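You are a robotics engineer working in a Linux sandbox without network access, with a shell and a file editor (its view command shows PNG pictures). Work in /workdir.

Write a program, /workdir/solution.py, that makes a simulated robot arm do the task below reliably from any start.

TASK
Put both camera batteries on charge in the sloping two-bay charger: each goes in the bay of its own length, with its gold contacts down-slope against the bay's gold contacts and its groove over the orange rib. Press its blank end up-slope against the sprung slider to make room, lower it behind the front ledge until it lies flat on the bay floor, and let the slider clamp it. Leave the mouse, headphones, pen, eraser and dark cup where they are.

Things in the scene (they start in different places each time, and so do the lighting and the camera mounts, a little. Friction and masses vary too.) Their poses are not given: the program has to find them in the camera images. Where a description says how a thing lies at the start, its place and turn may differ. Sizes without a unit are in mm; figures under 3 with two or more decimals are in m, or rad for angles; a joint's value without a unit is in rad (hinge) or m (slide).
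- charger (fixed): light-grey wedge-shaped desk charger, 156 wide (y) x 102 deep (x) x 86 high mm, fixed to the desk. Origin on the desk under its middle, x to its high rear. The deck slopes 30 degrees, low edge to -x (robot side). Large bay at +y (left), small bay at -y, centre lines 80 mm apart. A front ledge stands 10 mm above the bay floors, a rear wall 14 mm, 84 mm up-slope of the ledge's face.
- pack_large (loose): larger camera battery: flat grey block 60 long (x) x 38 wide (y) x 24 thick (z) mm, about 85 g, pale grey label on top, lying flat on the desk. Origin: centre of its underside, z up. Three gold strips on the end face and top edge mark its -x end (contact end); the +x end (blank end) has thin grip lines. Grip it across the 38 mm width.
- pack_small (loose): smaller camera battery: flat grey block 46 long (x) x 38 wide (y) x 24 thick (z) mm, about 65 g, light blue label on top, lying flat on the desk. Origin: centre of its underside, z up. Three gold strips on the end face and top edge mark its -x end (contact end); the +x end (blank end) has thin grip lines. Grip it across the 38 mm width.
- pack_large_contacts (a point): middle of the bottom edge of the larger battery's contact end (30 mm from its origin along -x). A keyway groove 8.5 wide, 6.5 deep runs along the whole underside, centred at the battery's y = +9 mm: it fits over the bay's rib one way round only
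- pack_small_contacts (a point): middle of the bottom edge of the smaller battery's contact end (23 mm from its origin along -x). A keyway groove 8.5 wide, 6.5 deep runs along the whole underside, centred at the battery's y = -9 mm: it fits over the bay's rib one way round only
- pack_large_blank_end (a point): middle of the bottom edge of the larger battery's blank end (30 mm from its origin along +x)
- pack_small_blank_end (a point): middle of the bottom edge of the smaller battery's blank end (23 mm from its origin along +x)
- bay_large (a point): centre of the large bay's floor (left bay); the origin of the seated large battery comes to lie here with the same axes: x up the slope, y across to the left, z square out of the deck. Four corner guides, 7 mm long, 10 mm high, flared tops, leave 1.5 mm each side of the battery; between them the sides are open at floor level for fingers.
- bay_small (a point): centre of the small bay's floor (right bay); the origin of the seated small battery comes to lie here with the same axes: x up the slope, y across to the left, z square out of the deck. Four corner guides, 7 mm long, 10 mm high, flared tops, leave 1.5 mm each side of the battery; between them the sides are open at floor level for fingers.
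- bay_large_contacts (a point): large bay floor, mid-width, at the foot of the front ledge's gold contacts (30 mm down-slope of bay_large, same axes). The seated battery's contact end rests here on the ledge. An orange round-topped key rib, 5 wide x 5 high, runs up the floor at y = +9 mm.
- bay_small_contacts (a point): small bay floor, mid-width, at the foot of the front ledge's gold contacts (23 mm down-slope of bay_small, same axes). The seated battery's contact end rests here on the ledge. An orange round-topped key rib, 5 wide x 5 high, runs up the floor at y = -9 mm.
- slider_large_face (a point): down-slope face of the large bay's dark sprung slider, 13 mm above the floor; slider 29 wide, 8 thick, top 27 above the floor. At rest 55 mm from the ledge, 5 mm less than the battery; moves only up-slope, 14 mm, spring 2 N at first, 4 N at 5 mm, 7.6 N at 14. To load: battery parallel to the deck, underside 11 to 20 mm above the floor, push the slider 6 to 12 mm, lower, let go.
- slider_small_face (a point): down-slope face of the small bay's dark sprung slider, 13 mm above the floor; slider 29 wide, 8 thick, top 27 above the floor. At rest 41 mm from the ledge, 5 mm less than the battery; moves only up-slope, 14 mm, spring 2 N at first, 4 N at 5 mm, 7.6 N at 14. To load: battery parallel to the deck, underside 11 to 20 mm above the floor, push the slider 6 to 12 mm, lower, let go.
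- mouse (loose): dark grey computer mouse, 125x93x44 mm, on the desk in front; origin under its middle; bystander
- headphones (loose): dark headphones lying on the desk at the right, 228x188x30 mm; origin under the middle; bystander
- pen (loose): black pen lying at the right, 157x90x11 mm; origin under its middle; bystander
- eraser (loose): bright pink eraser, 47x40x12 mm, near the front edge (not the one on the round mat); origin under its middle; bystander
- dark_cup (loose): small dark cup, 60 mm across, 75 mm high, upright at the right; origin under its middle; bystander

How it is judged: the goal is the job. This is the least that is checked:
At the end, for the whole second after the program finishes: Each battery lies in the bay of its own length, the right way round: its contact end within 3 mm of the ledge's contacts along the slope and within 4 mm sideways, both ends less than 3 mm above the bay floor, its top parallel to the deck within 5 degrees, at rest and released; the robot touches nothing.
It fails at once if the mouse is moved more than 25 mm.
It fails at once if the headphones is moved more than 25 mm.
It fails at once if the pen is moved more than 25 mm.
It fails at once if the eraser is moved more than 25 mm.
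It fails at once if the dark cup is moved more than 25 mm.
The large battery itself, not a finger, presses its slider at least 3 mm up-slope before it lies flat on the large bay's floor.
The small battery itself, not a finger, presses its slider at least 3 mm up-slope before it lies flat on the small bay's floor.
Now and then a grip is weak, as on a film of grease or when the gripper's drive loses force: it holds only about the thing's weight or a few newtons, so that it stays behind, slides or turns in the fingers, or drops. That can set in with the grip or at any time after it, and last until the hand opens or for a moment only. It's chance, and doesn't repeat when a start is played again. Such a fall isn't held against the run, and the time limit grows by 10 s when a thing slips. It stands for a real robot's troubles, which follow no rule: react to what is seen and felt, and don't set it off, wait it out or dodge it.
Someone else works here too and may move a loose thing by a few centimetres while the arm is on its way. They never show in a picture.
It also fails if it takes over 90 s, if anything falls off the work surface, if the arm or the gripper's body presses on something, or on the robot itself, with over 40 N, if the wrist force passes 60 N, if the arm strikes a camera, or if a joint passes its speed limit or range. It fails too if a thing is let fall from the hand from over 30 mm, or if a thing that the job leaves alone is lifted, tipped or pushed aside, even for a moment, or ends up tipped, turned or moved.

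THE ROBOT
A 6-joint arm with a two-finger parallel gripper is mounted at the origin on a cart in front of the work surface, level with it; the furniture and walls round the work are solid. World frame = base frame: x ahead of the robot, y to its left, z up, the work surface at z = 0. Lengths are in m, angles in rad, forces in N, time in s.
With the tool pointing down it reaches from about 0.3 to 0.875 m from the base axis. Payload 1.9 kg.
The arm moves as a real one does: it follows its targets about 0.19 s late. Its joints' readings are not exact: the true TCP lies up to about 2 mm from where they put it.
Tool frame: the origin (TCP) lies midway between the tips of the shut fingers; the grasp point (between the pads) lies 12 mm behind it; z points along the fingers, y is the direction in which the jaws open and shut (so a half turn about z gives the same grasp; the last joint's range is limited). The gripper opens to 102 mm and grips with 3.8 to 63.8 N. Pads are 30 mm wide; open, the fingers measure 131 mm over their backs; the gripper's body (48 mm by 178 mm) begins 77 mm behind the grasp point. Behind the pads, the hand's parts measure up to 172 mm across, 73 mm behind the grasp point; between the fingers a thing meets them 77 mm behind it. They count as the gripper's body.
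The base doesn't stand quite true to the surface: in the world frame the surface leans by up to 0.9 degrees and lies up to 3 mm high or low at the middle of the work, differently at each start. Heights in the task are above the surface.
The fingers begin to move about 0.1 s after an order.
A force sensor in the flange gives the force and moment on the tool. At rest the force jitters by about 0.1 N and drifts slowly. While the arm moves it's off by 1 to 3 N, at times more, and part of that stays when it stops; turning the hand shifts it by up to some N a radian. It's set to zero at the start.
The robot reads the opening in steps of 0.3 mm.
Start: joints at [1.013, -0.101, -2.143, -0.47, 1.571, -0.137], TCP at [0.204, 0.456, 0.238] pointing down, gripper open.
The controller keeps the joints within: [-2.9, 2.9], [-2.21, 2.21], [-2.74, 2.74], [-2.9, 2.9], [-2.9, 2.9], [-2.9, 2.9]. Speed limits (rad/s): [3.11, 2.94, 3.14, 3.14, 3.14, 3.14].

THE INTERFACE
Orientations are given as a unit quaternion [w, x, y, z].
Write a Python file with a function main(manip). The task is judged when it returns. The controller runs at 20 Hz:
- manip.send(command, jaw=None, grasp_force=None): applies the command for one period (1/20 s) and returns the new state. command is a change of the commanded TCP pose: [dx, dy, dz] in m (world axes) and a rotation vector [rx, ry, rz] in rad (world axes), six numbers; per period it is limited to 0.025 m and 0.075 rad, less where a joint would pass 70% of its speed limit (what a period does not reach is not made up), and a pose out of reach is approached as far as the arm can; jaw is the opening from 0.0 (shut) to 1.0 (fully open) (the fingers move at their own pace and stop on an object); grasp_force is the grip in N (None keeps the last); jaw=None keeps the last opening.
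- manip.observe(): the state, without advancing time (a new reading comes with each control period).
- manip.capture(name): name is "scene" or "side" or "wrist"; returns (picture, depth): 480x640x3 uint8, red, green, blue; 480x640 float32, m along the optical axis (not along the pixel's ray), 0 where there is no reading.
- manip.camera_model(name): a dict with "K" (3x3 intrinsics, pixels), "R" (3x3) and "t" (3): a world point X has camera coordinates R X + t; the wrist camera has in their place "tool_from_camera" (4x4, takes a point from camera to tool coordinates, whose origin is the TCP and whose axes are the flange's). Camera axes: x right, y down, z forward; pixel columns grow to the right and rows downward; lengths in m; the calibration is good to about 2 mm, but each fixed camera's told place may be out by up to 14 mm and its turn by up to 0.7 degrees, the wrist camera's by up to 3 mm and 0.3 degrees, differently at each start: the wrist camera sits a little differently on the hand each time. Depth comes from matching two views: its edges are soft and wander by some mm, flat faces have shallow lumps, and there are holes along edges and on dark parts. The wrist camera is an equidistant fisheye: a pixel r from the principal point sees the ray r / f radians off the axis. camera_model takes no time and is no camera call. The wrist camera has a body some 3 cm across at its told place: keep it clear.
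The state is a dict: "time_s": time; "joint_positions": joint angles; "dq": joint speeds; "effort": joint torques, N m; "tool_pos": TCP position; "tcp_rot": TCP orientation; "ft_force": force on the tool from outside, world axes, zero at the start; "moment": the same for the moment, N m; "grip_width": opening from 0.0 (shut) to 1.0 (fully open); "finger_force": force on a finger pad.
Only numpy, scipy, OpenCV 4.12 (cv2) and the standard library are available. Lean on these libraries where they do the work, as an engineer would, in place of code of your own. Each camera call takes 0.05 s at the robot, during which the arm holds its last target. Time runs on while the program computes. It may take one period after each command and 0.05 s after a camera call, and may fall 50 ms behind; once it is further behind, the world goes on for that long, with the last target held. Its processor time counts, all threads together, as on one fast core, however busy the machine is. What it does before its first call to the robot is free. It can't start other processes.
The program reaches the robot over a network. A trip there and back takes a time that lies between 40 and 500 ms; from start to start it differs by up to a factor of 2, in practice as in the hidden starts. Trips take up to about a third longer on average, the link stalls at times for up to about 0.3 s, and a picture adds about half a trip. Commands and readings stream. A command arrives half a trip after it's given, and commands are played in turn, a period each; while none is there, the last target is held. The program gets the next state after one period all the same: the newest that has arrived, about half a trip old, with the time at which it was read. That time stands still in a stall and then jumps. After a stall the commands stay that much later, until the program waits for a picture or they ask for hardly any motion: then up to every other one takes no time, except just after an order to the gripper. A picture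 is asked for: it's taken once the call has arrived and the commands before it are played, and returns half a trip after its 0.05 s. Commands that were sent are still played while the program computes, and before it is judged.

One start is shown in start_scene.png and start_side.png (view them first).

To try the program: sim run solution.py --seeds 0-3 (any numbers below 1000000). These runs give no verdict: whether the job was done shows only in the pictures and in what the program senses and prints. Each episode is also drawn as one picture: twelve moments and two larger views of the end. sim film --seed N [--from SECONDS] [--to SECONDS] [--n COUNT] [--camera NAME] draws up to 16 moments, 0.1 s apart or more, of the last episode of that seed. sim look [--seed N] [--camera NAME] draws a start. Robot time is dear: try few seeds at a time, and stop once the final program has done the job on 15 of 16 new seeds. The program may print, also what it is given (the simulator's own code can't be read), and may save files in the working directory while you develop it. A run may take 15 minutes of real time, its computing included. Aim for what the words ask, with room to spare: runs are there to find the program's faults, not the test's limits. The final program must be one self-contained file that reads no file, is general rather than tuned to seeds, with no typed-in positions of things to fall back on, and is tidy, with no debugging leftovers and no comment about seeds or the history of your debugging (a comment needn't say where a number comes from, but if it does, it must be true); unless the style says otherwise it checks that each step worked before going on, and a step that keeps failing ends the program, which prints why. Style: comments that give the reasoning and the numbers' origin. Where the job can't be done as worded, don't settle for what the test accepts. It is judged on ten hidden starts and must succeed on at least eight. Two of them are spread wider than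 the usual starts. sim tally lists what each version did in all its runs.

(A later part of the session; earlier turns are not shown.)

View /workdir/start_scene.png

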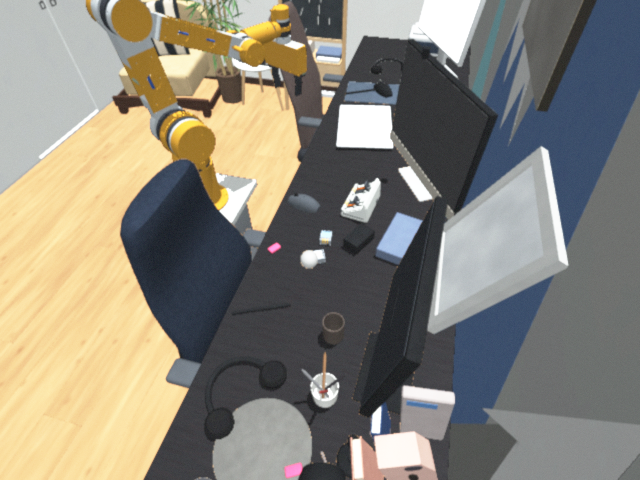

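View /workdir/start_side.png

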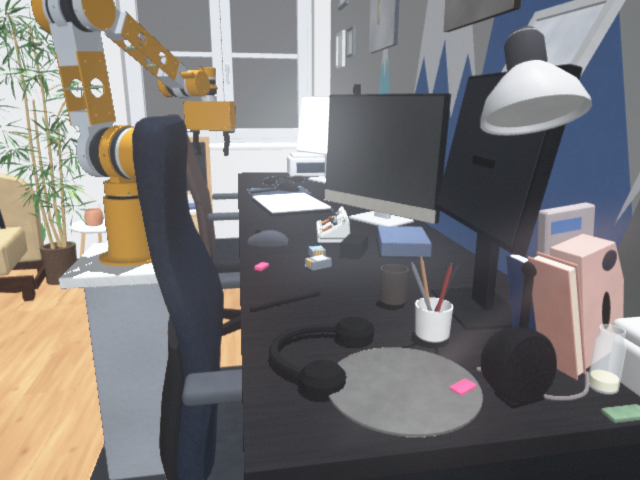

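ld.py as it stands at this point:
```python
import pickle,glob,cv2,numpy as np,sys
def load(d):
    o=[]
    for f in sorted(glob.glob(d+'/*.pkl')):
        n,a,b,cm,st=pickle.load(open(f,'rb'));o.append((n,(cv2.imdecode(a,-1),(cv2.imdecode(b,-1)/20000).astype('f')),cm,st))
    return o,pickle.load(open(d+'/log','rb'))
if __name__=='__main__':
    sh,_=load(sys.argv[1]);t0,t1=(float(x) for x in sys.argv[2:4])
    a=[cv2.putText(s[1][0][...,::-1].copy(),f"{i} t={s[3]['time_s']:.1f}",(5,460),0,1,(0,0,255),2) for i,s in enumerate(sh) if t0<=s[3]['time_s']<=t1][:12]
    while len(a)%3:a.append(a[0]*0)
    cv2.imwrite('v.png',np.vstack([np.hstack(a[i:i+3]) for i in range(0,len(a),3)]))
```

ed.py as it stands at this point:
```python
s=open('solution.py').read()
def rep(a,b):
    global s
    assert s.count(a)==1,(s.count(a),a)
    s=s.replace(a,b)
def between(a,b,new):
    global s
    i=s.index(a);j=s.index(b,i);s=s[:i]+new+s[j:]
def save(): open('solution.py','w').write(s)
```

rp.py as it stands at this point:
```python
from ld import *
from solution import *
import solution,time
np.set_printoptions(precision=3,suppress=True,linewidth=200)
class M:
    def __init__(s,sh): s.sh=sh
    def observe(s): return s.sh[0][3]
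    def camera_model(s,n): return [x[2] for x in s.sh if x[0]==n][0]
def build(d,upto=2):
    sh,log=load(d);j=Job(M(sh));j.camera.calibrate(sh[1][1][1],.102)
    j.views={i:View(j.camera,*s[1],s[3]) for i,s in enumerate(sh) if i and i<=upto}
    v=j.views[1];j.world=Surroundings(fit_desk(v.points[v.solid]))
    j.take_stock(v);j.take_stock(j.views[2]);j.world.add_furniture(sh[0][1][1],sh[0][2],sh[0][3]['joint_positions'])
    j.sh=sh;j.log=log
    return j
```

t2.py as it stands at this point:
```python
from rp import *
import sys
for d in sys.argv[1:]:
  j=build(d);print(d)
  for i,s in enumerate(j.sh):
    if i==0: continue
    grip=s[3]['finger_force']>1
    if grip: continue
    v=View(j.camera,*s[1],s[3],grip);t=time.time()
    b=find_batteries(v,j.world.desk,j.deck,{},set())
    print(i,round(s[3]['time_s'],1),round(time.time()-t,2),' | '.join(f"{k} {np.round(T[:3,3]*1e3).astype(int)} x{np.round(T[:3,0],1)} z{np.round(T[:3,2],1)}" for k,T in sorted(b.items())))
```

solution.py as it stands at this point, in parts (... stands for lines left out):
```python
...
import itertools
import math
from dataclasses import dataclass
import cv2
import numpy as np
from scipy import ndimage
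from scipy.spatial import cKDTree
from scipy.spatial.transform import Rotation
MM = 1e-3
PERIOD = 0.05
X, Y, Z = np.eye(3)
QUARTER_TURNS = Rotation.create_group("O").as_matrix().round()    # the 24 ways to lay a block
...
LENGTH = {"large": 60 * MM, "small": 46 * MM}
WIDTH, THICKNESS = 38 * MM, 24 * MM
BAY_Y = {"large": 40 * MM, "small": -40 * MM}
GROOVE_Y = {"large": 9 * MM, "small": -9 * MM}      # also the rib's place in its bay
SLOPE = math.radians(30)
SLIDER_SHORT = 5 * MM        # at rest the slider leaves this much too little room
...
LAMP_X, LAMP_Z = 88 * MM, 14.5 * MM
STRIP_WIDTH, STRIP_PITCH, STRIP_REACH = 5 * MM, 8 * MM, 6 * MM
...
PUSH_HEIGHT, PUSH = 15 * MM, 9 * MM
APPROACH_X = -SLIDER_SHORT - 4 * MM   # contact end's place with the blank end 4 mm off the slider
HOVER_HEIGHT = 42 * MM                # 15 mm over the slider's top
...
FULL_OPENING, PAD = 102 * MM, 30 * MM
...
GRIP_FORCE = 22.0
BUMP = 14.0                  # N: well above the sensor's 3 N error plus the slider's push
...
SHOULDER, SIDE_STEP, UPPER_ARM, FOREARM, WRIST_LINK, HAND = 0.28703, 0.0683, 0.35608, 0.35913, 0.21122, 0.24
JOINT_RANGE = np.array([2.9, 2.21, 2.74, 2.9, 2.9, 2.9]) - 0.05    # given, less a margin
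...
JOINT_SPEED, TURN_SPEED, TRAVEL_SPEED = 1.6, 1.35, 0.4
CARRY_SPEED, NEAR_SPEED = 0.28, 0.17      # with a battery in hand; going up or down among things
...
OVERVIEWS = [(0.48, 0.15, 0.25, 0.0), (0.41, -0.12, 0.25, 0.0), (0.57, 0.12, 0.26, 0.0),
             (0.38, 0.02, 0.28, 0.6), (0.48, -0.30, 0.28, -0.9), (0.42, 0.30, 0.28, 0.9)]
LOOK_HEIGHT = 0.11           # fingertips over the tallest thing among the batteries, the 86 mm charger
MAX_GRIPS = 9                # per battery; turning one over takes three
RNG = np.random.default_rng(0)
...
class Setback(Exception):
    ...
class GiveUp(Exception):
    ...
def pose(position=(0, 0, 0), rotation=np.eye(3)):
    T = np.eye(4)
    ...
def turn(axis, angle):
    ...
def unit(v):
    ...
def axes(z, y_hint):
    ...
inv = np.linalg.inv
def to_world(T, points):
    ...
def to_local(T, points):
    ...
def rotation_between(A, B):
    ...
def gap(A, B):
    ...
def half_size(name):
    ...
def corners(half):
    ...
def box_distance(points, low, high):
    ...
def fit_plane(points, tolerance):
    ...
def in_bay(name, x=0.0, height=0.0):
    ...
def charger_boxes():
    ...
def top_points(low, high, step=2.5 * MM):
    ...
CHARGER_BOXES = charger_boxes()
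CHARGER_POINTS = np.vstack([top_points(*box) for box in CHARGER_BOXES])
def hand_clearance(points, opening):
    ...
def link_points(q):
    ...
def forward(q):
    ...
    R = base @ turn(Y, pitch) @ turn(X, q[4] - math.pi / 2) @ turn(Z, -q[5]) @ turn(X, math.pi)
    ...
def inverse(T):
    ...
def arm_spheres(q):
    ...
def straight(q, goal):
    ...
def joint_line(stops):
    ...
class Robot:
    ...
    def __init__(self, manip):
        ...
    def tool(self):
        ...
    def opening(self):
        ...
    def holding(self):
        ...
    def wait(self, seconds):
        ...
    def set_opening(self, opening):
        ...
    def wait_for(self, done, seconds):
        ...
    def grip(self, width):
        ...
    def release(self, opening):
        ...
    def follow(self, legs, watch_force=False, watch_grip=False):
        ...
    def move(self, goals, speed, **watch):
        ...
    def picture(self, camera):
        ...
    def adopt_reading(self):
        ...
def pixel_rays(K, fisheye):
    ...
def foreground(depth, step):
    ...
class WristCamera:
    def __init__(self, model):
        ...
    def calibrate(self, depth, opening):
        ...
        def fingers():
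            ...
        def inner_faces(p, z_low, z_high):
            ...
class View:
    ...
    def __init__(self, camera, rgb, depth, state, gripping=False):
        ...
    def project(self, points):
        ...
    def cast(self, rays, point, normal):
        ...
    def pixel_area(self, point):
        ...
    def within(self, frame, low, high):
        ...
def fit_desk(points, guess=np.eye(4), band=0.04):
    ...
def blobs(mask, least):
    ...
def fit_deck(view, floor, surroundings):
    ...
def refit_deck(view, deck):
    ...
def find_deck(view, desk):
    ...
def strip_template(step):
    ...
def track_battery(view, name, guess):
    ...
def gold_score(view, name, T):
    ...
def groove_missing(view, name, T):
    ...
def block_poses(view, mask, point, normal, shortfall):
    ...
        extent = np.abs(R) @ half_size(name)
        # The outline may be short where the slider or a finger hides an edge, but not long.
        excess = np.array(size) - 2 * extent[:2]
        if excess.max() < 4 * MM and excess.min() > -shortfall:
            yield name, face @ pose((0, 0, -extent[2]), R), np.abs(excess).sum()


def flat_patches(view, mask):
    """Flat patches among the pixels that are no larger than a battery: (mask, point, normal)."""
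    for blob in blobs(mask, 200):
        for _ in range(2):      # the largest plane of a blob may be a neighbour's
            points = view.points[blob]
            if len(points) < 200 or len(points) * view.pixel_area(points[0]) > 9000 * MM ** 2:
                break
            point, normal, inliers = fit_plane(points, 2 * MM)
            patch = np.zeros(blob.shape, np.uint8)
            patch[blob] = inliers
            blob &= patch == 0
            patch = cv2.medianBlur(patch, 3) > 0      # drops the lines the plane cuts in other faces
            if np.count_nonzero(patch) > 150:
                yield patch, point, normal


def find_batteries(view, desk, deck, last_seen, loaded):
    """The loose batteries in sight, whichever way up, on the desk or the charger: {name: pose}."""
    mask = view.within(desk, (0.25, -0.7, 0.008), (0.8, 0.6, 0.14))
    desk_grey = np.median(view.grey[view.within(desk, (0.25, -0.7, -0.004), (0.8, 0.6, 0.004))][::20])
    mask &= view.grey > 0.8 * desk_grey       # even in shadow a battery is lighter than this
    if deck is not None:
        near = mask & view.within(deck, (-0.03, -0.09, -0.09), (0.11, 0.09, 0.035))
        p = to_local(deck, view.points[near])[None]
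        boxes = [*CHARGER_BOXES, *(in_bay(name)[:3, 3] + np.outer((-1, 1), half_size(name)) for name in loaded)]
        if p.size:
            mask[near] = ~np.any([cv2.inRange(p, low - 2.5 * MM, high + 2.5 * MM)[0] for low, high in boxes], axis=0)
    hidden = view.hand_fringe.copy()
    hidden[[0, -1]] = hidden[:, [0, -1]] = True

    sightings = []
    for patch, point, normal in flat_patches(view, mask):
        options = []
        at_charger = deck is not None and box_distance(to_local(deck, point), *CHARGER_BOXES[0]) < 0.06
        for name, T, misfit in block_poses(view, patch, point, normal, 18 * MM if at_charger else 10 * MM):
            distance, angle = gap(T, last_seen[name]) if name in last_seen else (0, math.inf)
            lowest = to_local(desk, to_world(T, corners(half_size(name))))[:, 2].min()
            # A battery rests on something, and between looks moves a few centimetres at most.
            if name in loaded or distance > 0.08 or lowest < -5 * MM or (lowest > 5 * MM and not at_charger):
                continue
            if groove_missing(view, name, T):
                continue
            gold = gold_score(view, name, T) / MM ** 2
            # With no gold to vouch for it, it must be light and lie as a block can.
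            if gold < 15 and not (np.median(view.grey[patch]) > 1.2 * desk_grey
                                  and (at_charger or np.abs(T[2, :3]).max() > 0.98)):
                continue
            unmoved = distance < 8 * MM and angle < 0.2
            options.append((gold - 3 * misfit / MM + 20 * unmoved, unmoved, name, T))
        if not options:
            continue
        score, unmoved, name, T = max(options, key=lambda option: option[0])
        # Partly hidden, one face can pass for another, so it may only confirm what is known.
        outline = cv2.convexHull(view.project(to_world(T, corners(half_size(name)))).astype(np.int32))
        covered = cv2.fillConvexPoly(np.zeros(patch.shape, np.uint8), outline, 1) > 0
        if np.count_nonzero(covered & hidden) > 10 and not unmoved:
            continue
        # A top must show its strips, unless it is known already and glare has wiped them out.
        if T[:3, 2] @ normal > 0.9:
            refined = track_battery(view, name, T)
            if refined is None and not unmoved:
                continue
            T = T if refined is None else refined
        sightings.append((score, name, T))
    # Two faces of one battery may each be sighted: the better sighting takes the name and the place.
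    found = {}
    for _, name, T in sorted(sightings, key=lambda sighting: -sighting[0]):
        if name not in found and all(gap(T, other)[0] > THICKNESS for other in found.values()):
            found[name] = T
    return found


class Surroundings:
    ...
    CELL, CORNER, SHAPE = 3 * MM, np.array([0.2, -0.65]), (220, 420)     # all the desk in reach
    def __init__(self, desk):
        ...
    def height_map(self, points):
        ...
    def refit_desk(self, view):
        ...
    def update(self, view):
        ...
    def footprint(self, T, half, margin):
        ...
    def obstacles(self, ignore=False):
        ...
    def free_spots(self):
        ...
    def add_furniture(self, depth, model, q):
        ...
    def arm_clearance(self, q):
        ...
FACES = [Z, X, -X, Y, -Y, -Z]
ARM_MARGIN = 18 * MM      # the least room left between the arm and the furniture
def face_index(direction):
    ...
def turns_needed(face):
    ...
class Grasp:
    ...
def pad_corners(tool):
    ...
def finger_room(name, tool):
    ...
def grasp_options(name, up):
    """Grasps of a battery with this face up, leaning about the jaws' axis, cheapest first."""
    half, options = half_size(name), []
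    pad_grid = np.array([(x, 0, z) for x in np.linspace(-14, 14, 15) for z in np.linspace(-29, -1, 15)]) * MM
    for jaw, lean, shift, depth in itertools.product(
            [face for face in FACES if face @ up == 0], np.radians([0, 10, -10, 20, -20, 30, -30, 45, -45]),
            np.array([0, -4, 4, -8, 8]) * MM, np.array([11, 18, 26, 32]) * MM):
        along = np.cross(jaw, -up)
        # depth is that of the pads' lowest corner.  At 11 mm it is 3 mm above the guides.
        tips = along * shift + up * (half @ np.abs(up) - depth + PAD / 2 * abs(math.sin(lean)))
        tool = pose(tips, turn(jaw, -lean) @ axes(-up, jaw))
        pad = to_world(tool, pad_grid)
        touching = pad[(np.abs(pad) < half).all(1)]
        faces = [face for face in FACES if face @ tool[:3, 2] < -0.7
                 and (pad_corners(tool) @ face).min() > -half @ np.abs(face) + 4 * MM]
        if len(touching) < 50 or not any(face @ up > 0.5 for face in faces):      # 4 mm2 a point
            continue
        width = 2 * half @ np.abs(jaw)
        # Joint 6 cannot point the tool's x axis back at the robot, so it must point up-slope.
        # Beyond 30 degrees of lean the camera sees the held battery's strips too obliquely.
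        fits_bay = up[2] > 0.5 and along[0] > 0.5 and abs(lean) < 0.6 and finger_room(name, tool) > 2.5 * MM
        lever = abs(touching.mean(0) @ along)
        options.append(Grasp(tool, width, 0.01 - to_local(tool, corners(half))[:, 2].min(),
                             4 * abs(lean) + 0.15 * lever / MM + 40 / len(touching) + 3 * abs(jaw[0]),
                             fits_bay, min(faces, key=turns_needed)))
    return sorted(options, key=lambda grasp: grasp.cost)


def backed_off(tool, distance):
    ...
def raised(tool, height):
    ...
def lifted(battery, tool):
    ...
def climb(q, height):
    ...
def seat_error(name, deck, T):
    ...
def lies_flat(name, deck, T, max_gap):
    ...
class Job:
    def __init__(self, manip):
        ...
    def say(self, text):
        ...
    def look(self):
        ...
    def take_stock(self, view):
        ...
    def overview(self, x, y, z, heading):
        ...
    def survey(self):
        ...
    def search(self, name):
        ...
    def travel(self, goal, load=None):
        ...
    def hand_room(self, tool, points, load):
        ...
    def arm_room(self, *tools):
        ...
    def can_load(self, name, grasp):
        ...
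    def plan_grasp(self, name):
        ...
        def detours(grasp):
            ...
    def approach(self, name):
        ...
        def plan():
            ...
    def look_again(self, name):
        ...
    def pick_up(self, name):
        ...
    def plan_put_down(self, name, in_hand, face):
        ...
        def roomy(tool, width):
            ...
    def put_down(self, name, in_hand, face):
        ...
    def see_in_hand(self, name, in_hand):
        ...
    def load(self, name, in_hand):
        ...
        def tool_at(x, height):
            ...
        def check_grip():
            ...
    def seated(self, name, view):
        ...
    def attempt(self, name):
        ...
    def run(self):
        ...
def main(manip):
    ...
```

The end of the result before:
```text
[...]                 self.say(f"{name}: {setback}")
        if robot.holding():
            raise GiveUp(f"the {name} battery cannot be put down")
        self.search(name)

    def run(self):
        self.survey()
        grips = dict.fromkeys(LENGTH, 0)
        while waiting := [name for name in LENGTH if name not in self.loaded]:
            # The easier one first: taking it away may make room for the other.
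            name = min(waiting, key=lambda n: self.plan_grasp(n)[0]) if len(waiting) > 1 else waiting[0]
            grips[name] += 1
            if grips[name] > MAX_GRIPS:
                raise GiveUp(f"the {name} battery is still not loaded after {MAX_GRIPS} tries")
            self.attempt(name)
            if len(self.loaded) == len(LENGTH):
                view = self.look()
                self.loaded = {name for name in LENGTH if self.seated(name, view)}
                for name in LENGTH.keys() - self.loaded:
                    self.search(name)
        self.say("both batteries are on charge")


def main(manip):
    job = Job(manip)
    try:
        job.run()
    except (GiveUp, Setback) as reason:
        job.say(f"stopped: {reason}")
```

```bash
cd /workdir; python3 ld.py d/r_278396_2468 17 70; python3 t2.py d/r_278396_2468 | tail -22
```

```bash
cd /workdir; cp v.png v2.png; python3 ld.py d/r_278396_2468 45 70
```

View /workdir/v.png

```text
22 55.9 0.06 large [485 179  49] x[0.9 0.1 0.5] z[-0.5 -0.   0.9]
23 57.4 0.09 large [484 180  50] x[0.9 0.1 0.5] z[-0.5 -0.   0.9] | small [332 113   9] x[-0.8 -0.6  0. ] z[0. 0. 1.]
24 59.4 0.08 large [487 180  49] x[0.9 0.1 0.5] z[-0.5  0.   0.9]
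25 61.2 0.04 
26 62.6 0.05 large [485 179  50] x[0.9 0.1 0.5] z[-0.5 -0.   0.9]
27 64.0 0.1 large [483 181  50] x[0.9 0.1 0.5] z[-0.5 -0.1  0.9] | small [330 114   9] x[-0.8 -0.6  0. ] z[0. 0. 1.]
28 66.0 0.17 large [486 181  50] x[0.9 0.1 0.5] z[-0.5 -0.1  0.9] | small [333 114  10] x[-0.8 -0.6  0. ] z[0. 0. 1.]
29 66.3 0.2 large [486 181  50] x[0.9 0.1 0.5] z[-0.5 -0.1  0.9] | small [333 114  10] x[-0.8 -0.6  0. ] z[0. 0. 1.]
30 68.3 0.08 large [485 181  50] x[0.9 0.1 0.5] z[-0.5 -0.   0.9]
31 70.1 0.08 large [485 180  50] x[0.9 0.1 0.5] z[-0.5 -0.   0.9]
32 71.4 0.06 large [484 181  50] x[0.8 0.1 0.5] z[-0.5 -0.   0.9]
33 72.9 0.06 large [485 179  49] x[0.9 0.1 0.5] z[-0.5 -0.   0.9]
34 74.5 0.07 
35 76.1 0.05 large [484 180  49] x[0.8 0.1 0.5] z[-0.5 -0.1  0.9]
36 77.8 0.09 large [483 180  49] x[0.9 0.1 0.5] z[-0.5 -0.1  0.9] | small [329 114   9] x[-0.8 -0.6  0. ] z[0. 0. 1.]
37 80.0 0.2 large [485 181  50] x[0.8 0.1 0.5] z[-0.5 -0.   0.9] | small [333 113  10] x[-0.8 -0.7  0. ] z[0. 0. 1.]
38 82.1 0.08 large [485 180  50] x[0.9 0.1 0.5] z[-0.5 -0.1  0.9]
39 83.8 0.1 large [485 180  50] x[0.9 0.1 0.5] z[-0.5 -0.   0.9]
40 85.2 0.09 large [485 180  50] x[0.9 0.1 0.5] z[-0.5 -0.   0.9]
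41 86.6 0.08 small [479 179  46] x[0.9 0.1 0.5] z[-0.5 -0.   0.9]
42 88.2 0.09 
43 89.8 0.07 large [484 179  49] x[0.8 0.1 0.5] z[-0.5 -0.1  0.9]
```

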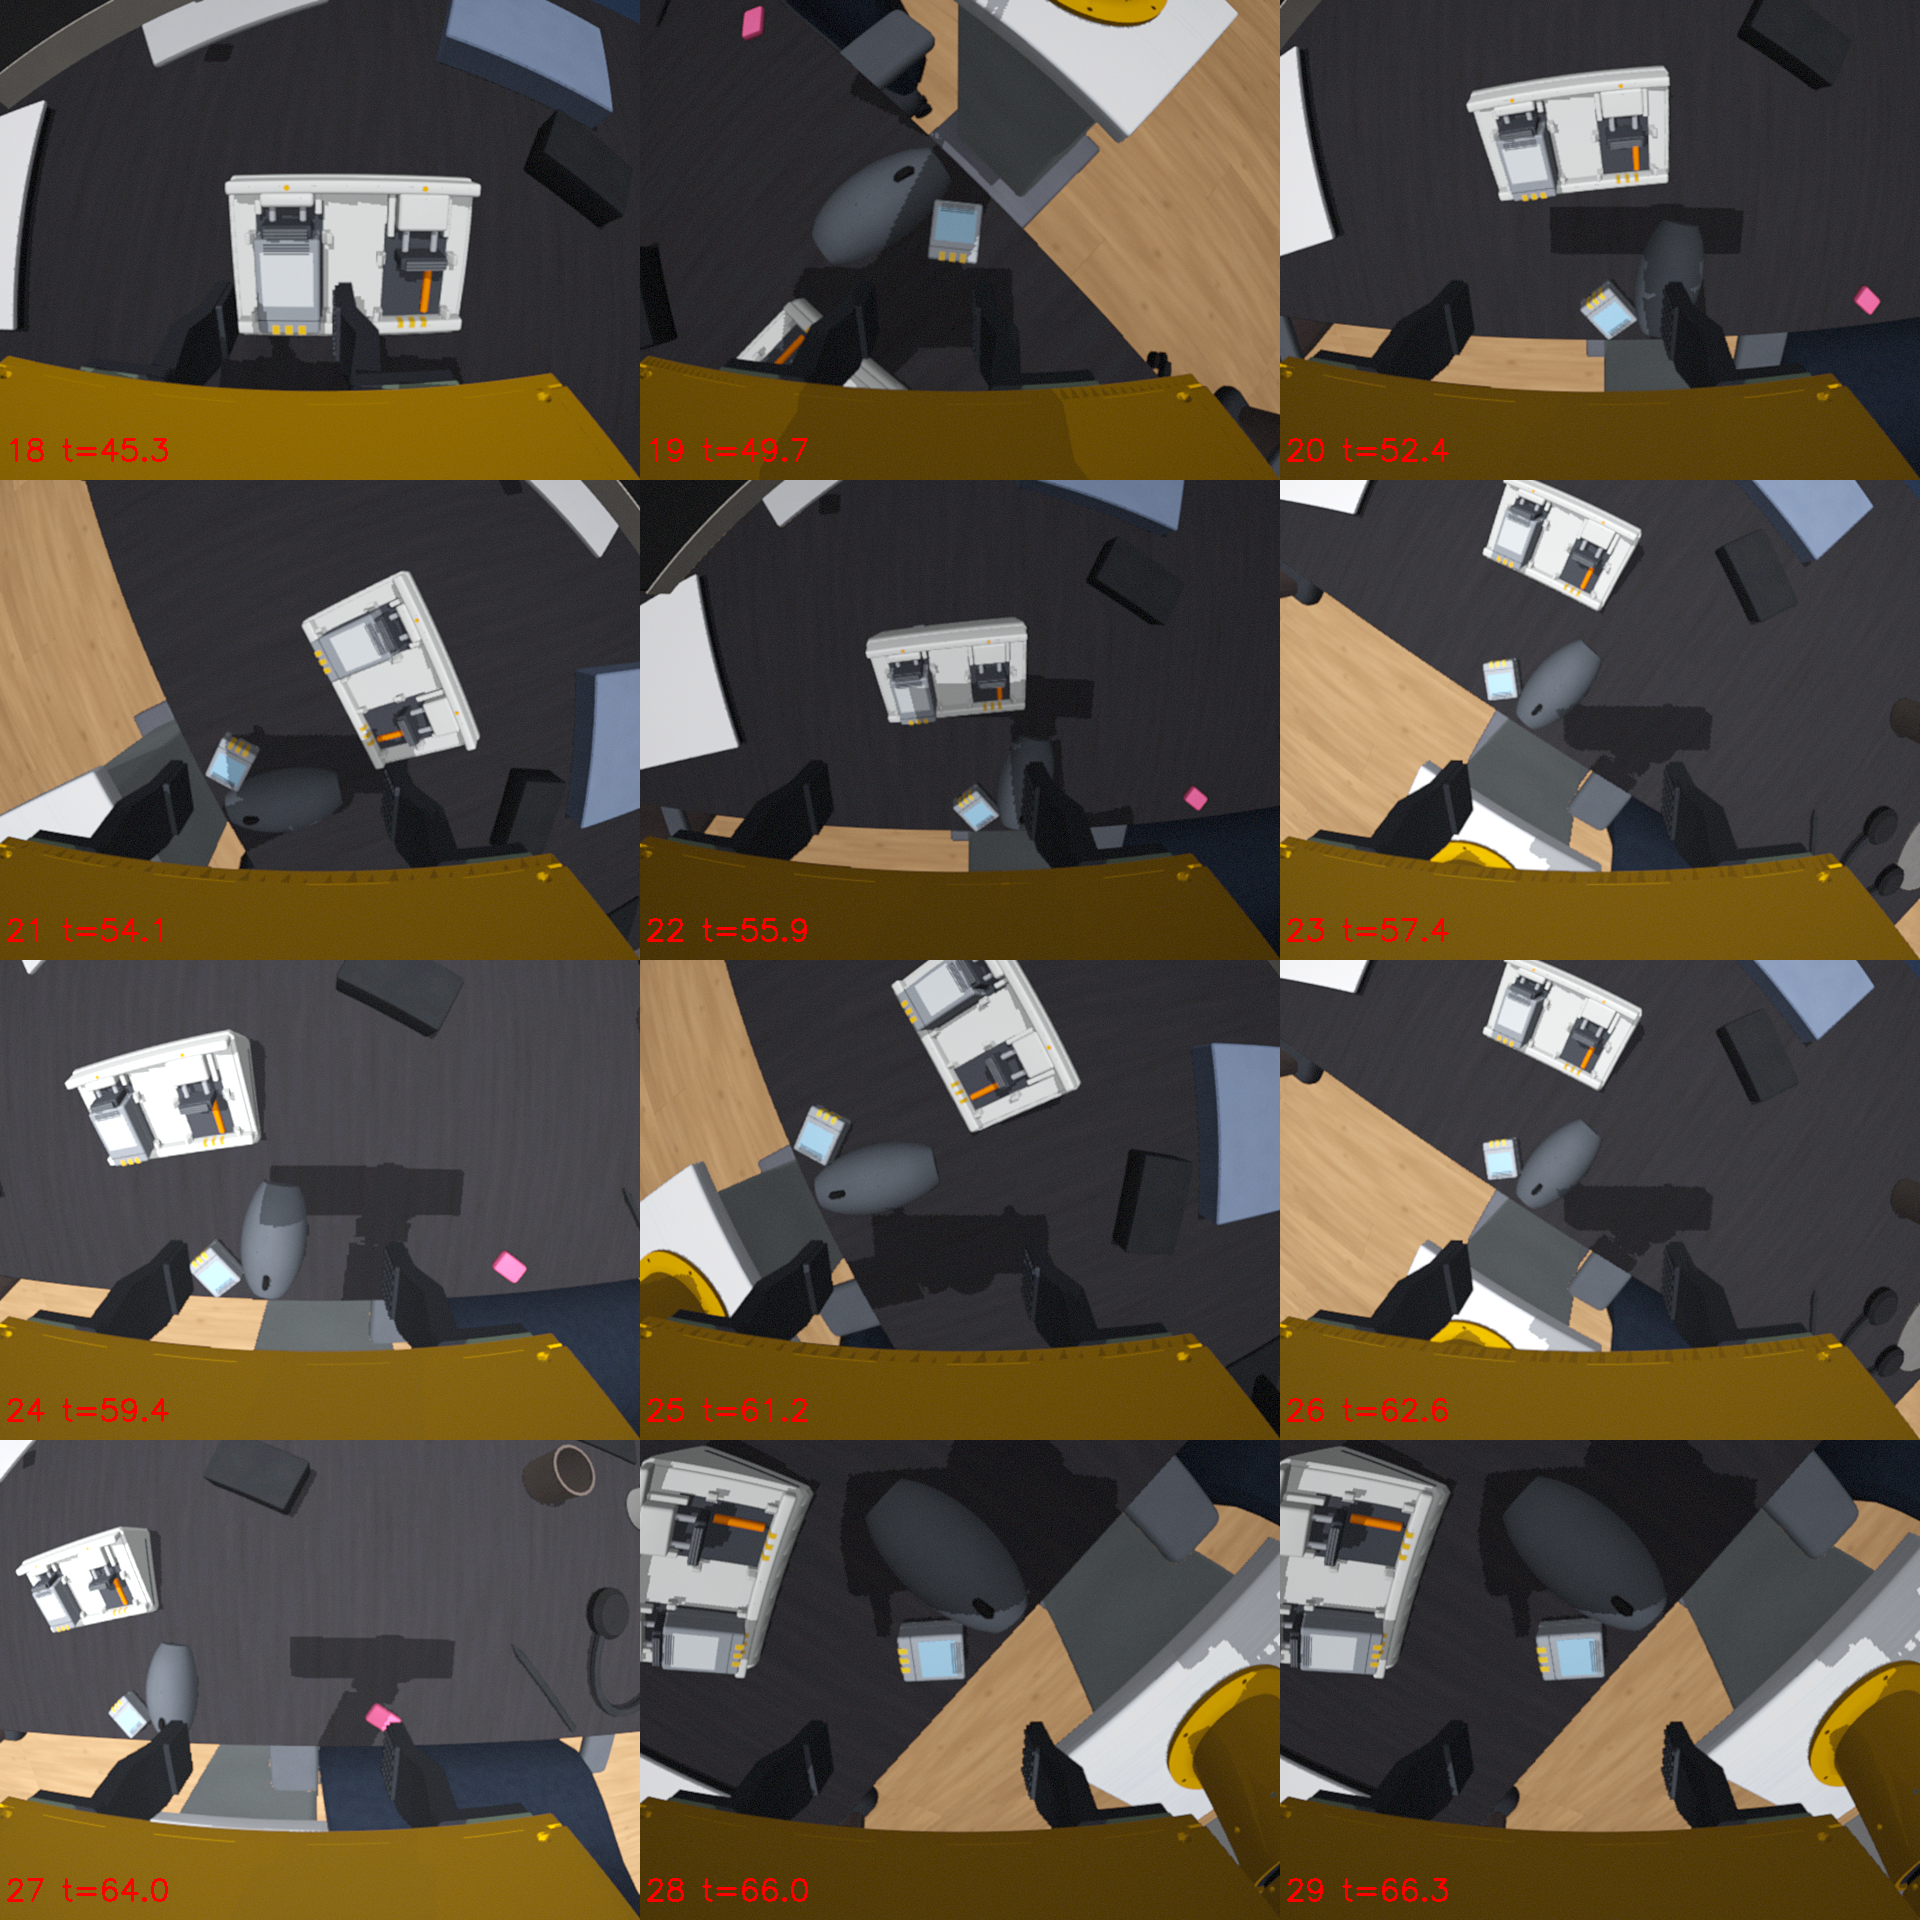

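```bash
cd /workdir; python3 - <<'E'
from ed import *
between("def flat_patches","def find_batteries",'''def flat_patches(view, mask):
    """Flat patches among the pixels that could be a battery's face: (mask, point, normal)."""
    for blob in blobs(mask, 200):
        for _ in range(4):      # the largest planes of a blob may be a neighbour's
            points = view.points[blob]
            if len(points) < 200 or len(points) * view.pixel_area(points[0]) > 14000 * MM ** 2:
                break
            point, normal, inliers = fit_plane(points, 2 * MM)
            patch = np.zeros(blob.shape, np.uint8)
            patch[blob] = inliers
            blob &= patch == 0
            # The plane also cuts thin bands through whatever the battery touches.  Offer the patch
            # lightly cleaned, which keeps the rim beside a groove, and with bands of 9 mm removed.
            patch = cv2.medianBlur(patch, 3)
            width = int(9 * MM / math.sqrt(view.pixel_area(point))) | 1
            core = cv2.morphologyEx(patch, cv2.MORPH_OPEN, cv2.getStructuringElement(cv2.MORPH_ELLIPSE, (width, width)))
            whole = np.count_nonzero(patch)
            parts = [part for part in blobs(core > 0, 150) if np.count_nonzero(part) < 0.96 * whole]
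            for candidate in [patch > 0] * (whole > 150) + parts:
                yield candidate, point, normal


''')
rep("np.array([0, -4, 4, -8, 8]) * MM,","np.array([0, -4, 4, -8, 8, -15, 15]) * MM,")
rep('''        along = np.cross(jaw, -up)
''','''        by_the_end = abs(shift) > 10 * MM      # only to get it out of a tight corner
        if by_the_end and abs(lean) > 0.4:
            continue
        along = np.cross(jaw, -up)
''')
rep('''        fits_bay = up[2] > 0.5 and along[0] > 0.5 and abs(lean) < 0.6 and finger_room(name, tool) > 2.5 * MM
''','''        fits_bay = (up[2] > 0.5 and along[0] > 0.5 and abs(lean) < 0.6 and not by_the_end
                    and finger_room(name, tool) > 2.5 * MM)
''')
save()
E
sed -i 's/if grip: continue/if grip: continue/' t2.py; python3 t2.py d/r_278396_2468 | tail -26 | cut -c1-150; python3 t2.py d/r_265493_2029 | cut -c1-140
python3 - <<'E'
from rp import *
j=build('d/r_278396_2468');j.loaded={'large'};j.batteries={'large':j.deck@in_bay('large')}
for i in (19,20,23,28):
    s=j.sh[i];print(list(j.take_stock(View(j.camera,*s[1],s[3]))));t=time.time();c,g,o,d=j.plan_grasp('small');print(c,g and g.tool[:3,2:].T.ravel(),o,d,time.time()-t)
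E
```

```text
Traceback (most recent call last):
  File "/workdir/t2.py", line 4, in <module>
    j=build(d);print(d)
  File "/workdir/rp.py", line 13, in build
    j.take_stock(v);j.take_stock(j.views[2]);j.world.add_furniture(sh[0][1][1],sh[0][2],sh[0][3]['joint_positions'])
    ~~~~~~~~~~~~^^^
  File "/workdir/solution.py", line 887, in take_stock
    seen = find_batteries(view, self.world.desk, self.deck, self.batteries, self.loaded)
  File "/workdir/solution.py", line 636, in find_batteries
    for patch, point, normal in flat_patches(view, mask):
                                ~~~~~~~~~~~~^^^^^^^^^^^^
  File "/workdir/solution.py", line 617, in flat_patches
    for candidate in [patch > 0] * (whole > 150) + parts:
                     ~~~~~~~~~~~~^~~~~~~~~~~~~~~
TypeError: can't multiply sequence by non-int of type 'numpy.bool'
Traceback (most recent call last):
  File "/workdir/t2.py", line 4, in <module>
    j=build(d);print(d)
  File "/workdir/rp.py", line 13, in build
    j.take_stock(v);j.take_stock(j.views[2]);j.world.add_furniture(sh[0][1][1],sh[0][2],sh[0][3]['joint_positions'])
    ~~~~~~~~~~~~^^^
  File "/workdir/solution.py", line 887, in take_stock
    seen = find_batteries(view, self.world.desk, self.deck, self.batteries, self.loaded)
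  File "/workdir/solution.py", line 636, in find_batteries
    for patch, point, normal in flat_patches(view, mask):
                                ~~~~~~~~~~~~^^^^^^^^^^^^
  File "/workdir/solution.py", line 617, in flat_patches
    for candidate in [patch > 0] * (whole > 150) + parts:
                     ~~~~~~~~~~~~^~~~~~~~~~~~~~~
TypeError: can't multiply sequence by non-int of type 'numpy.bool'
Traceback (most recent call last):
  File "<stdin>", line 2, in <module>
  File "/workdir/rp.py", line 13, in build
    j.take_stock(v);j.take_stock(j.views[2]);j.world.add_furniture(sh[0][1][1],sh[0][2],sh[0][3]['joint_positions'])
    ~~~~~~~~~~~~^^^
  File "/workdir/solution.py", line 887, in take_stock
    seen = find_batteries(view, self.world.desk, self.deck, self.batteries, self.loaded)
  File "/workdir/solution.py", line 636, in find_batteries
    for patch, point, normal in flat_patches(view, mask):
                                ~~~~~~~~~~~~^^^^^^^^^^^^
  File "/workdir/solution.py", line 617, in flat_patches
    for candidate in [patch > 0] * (whole > 150) + parts:
                     ~~~~~~~~~~~~^~~~~~~~~~~~~~~
TypeError: can't multiply sequence by non-int of type 'numpy.bool'
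```

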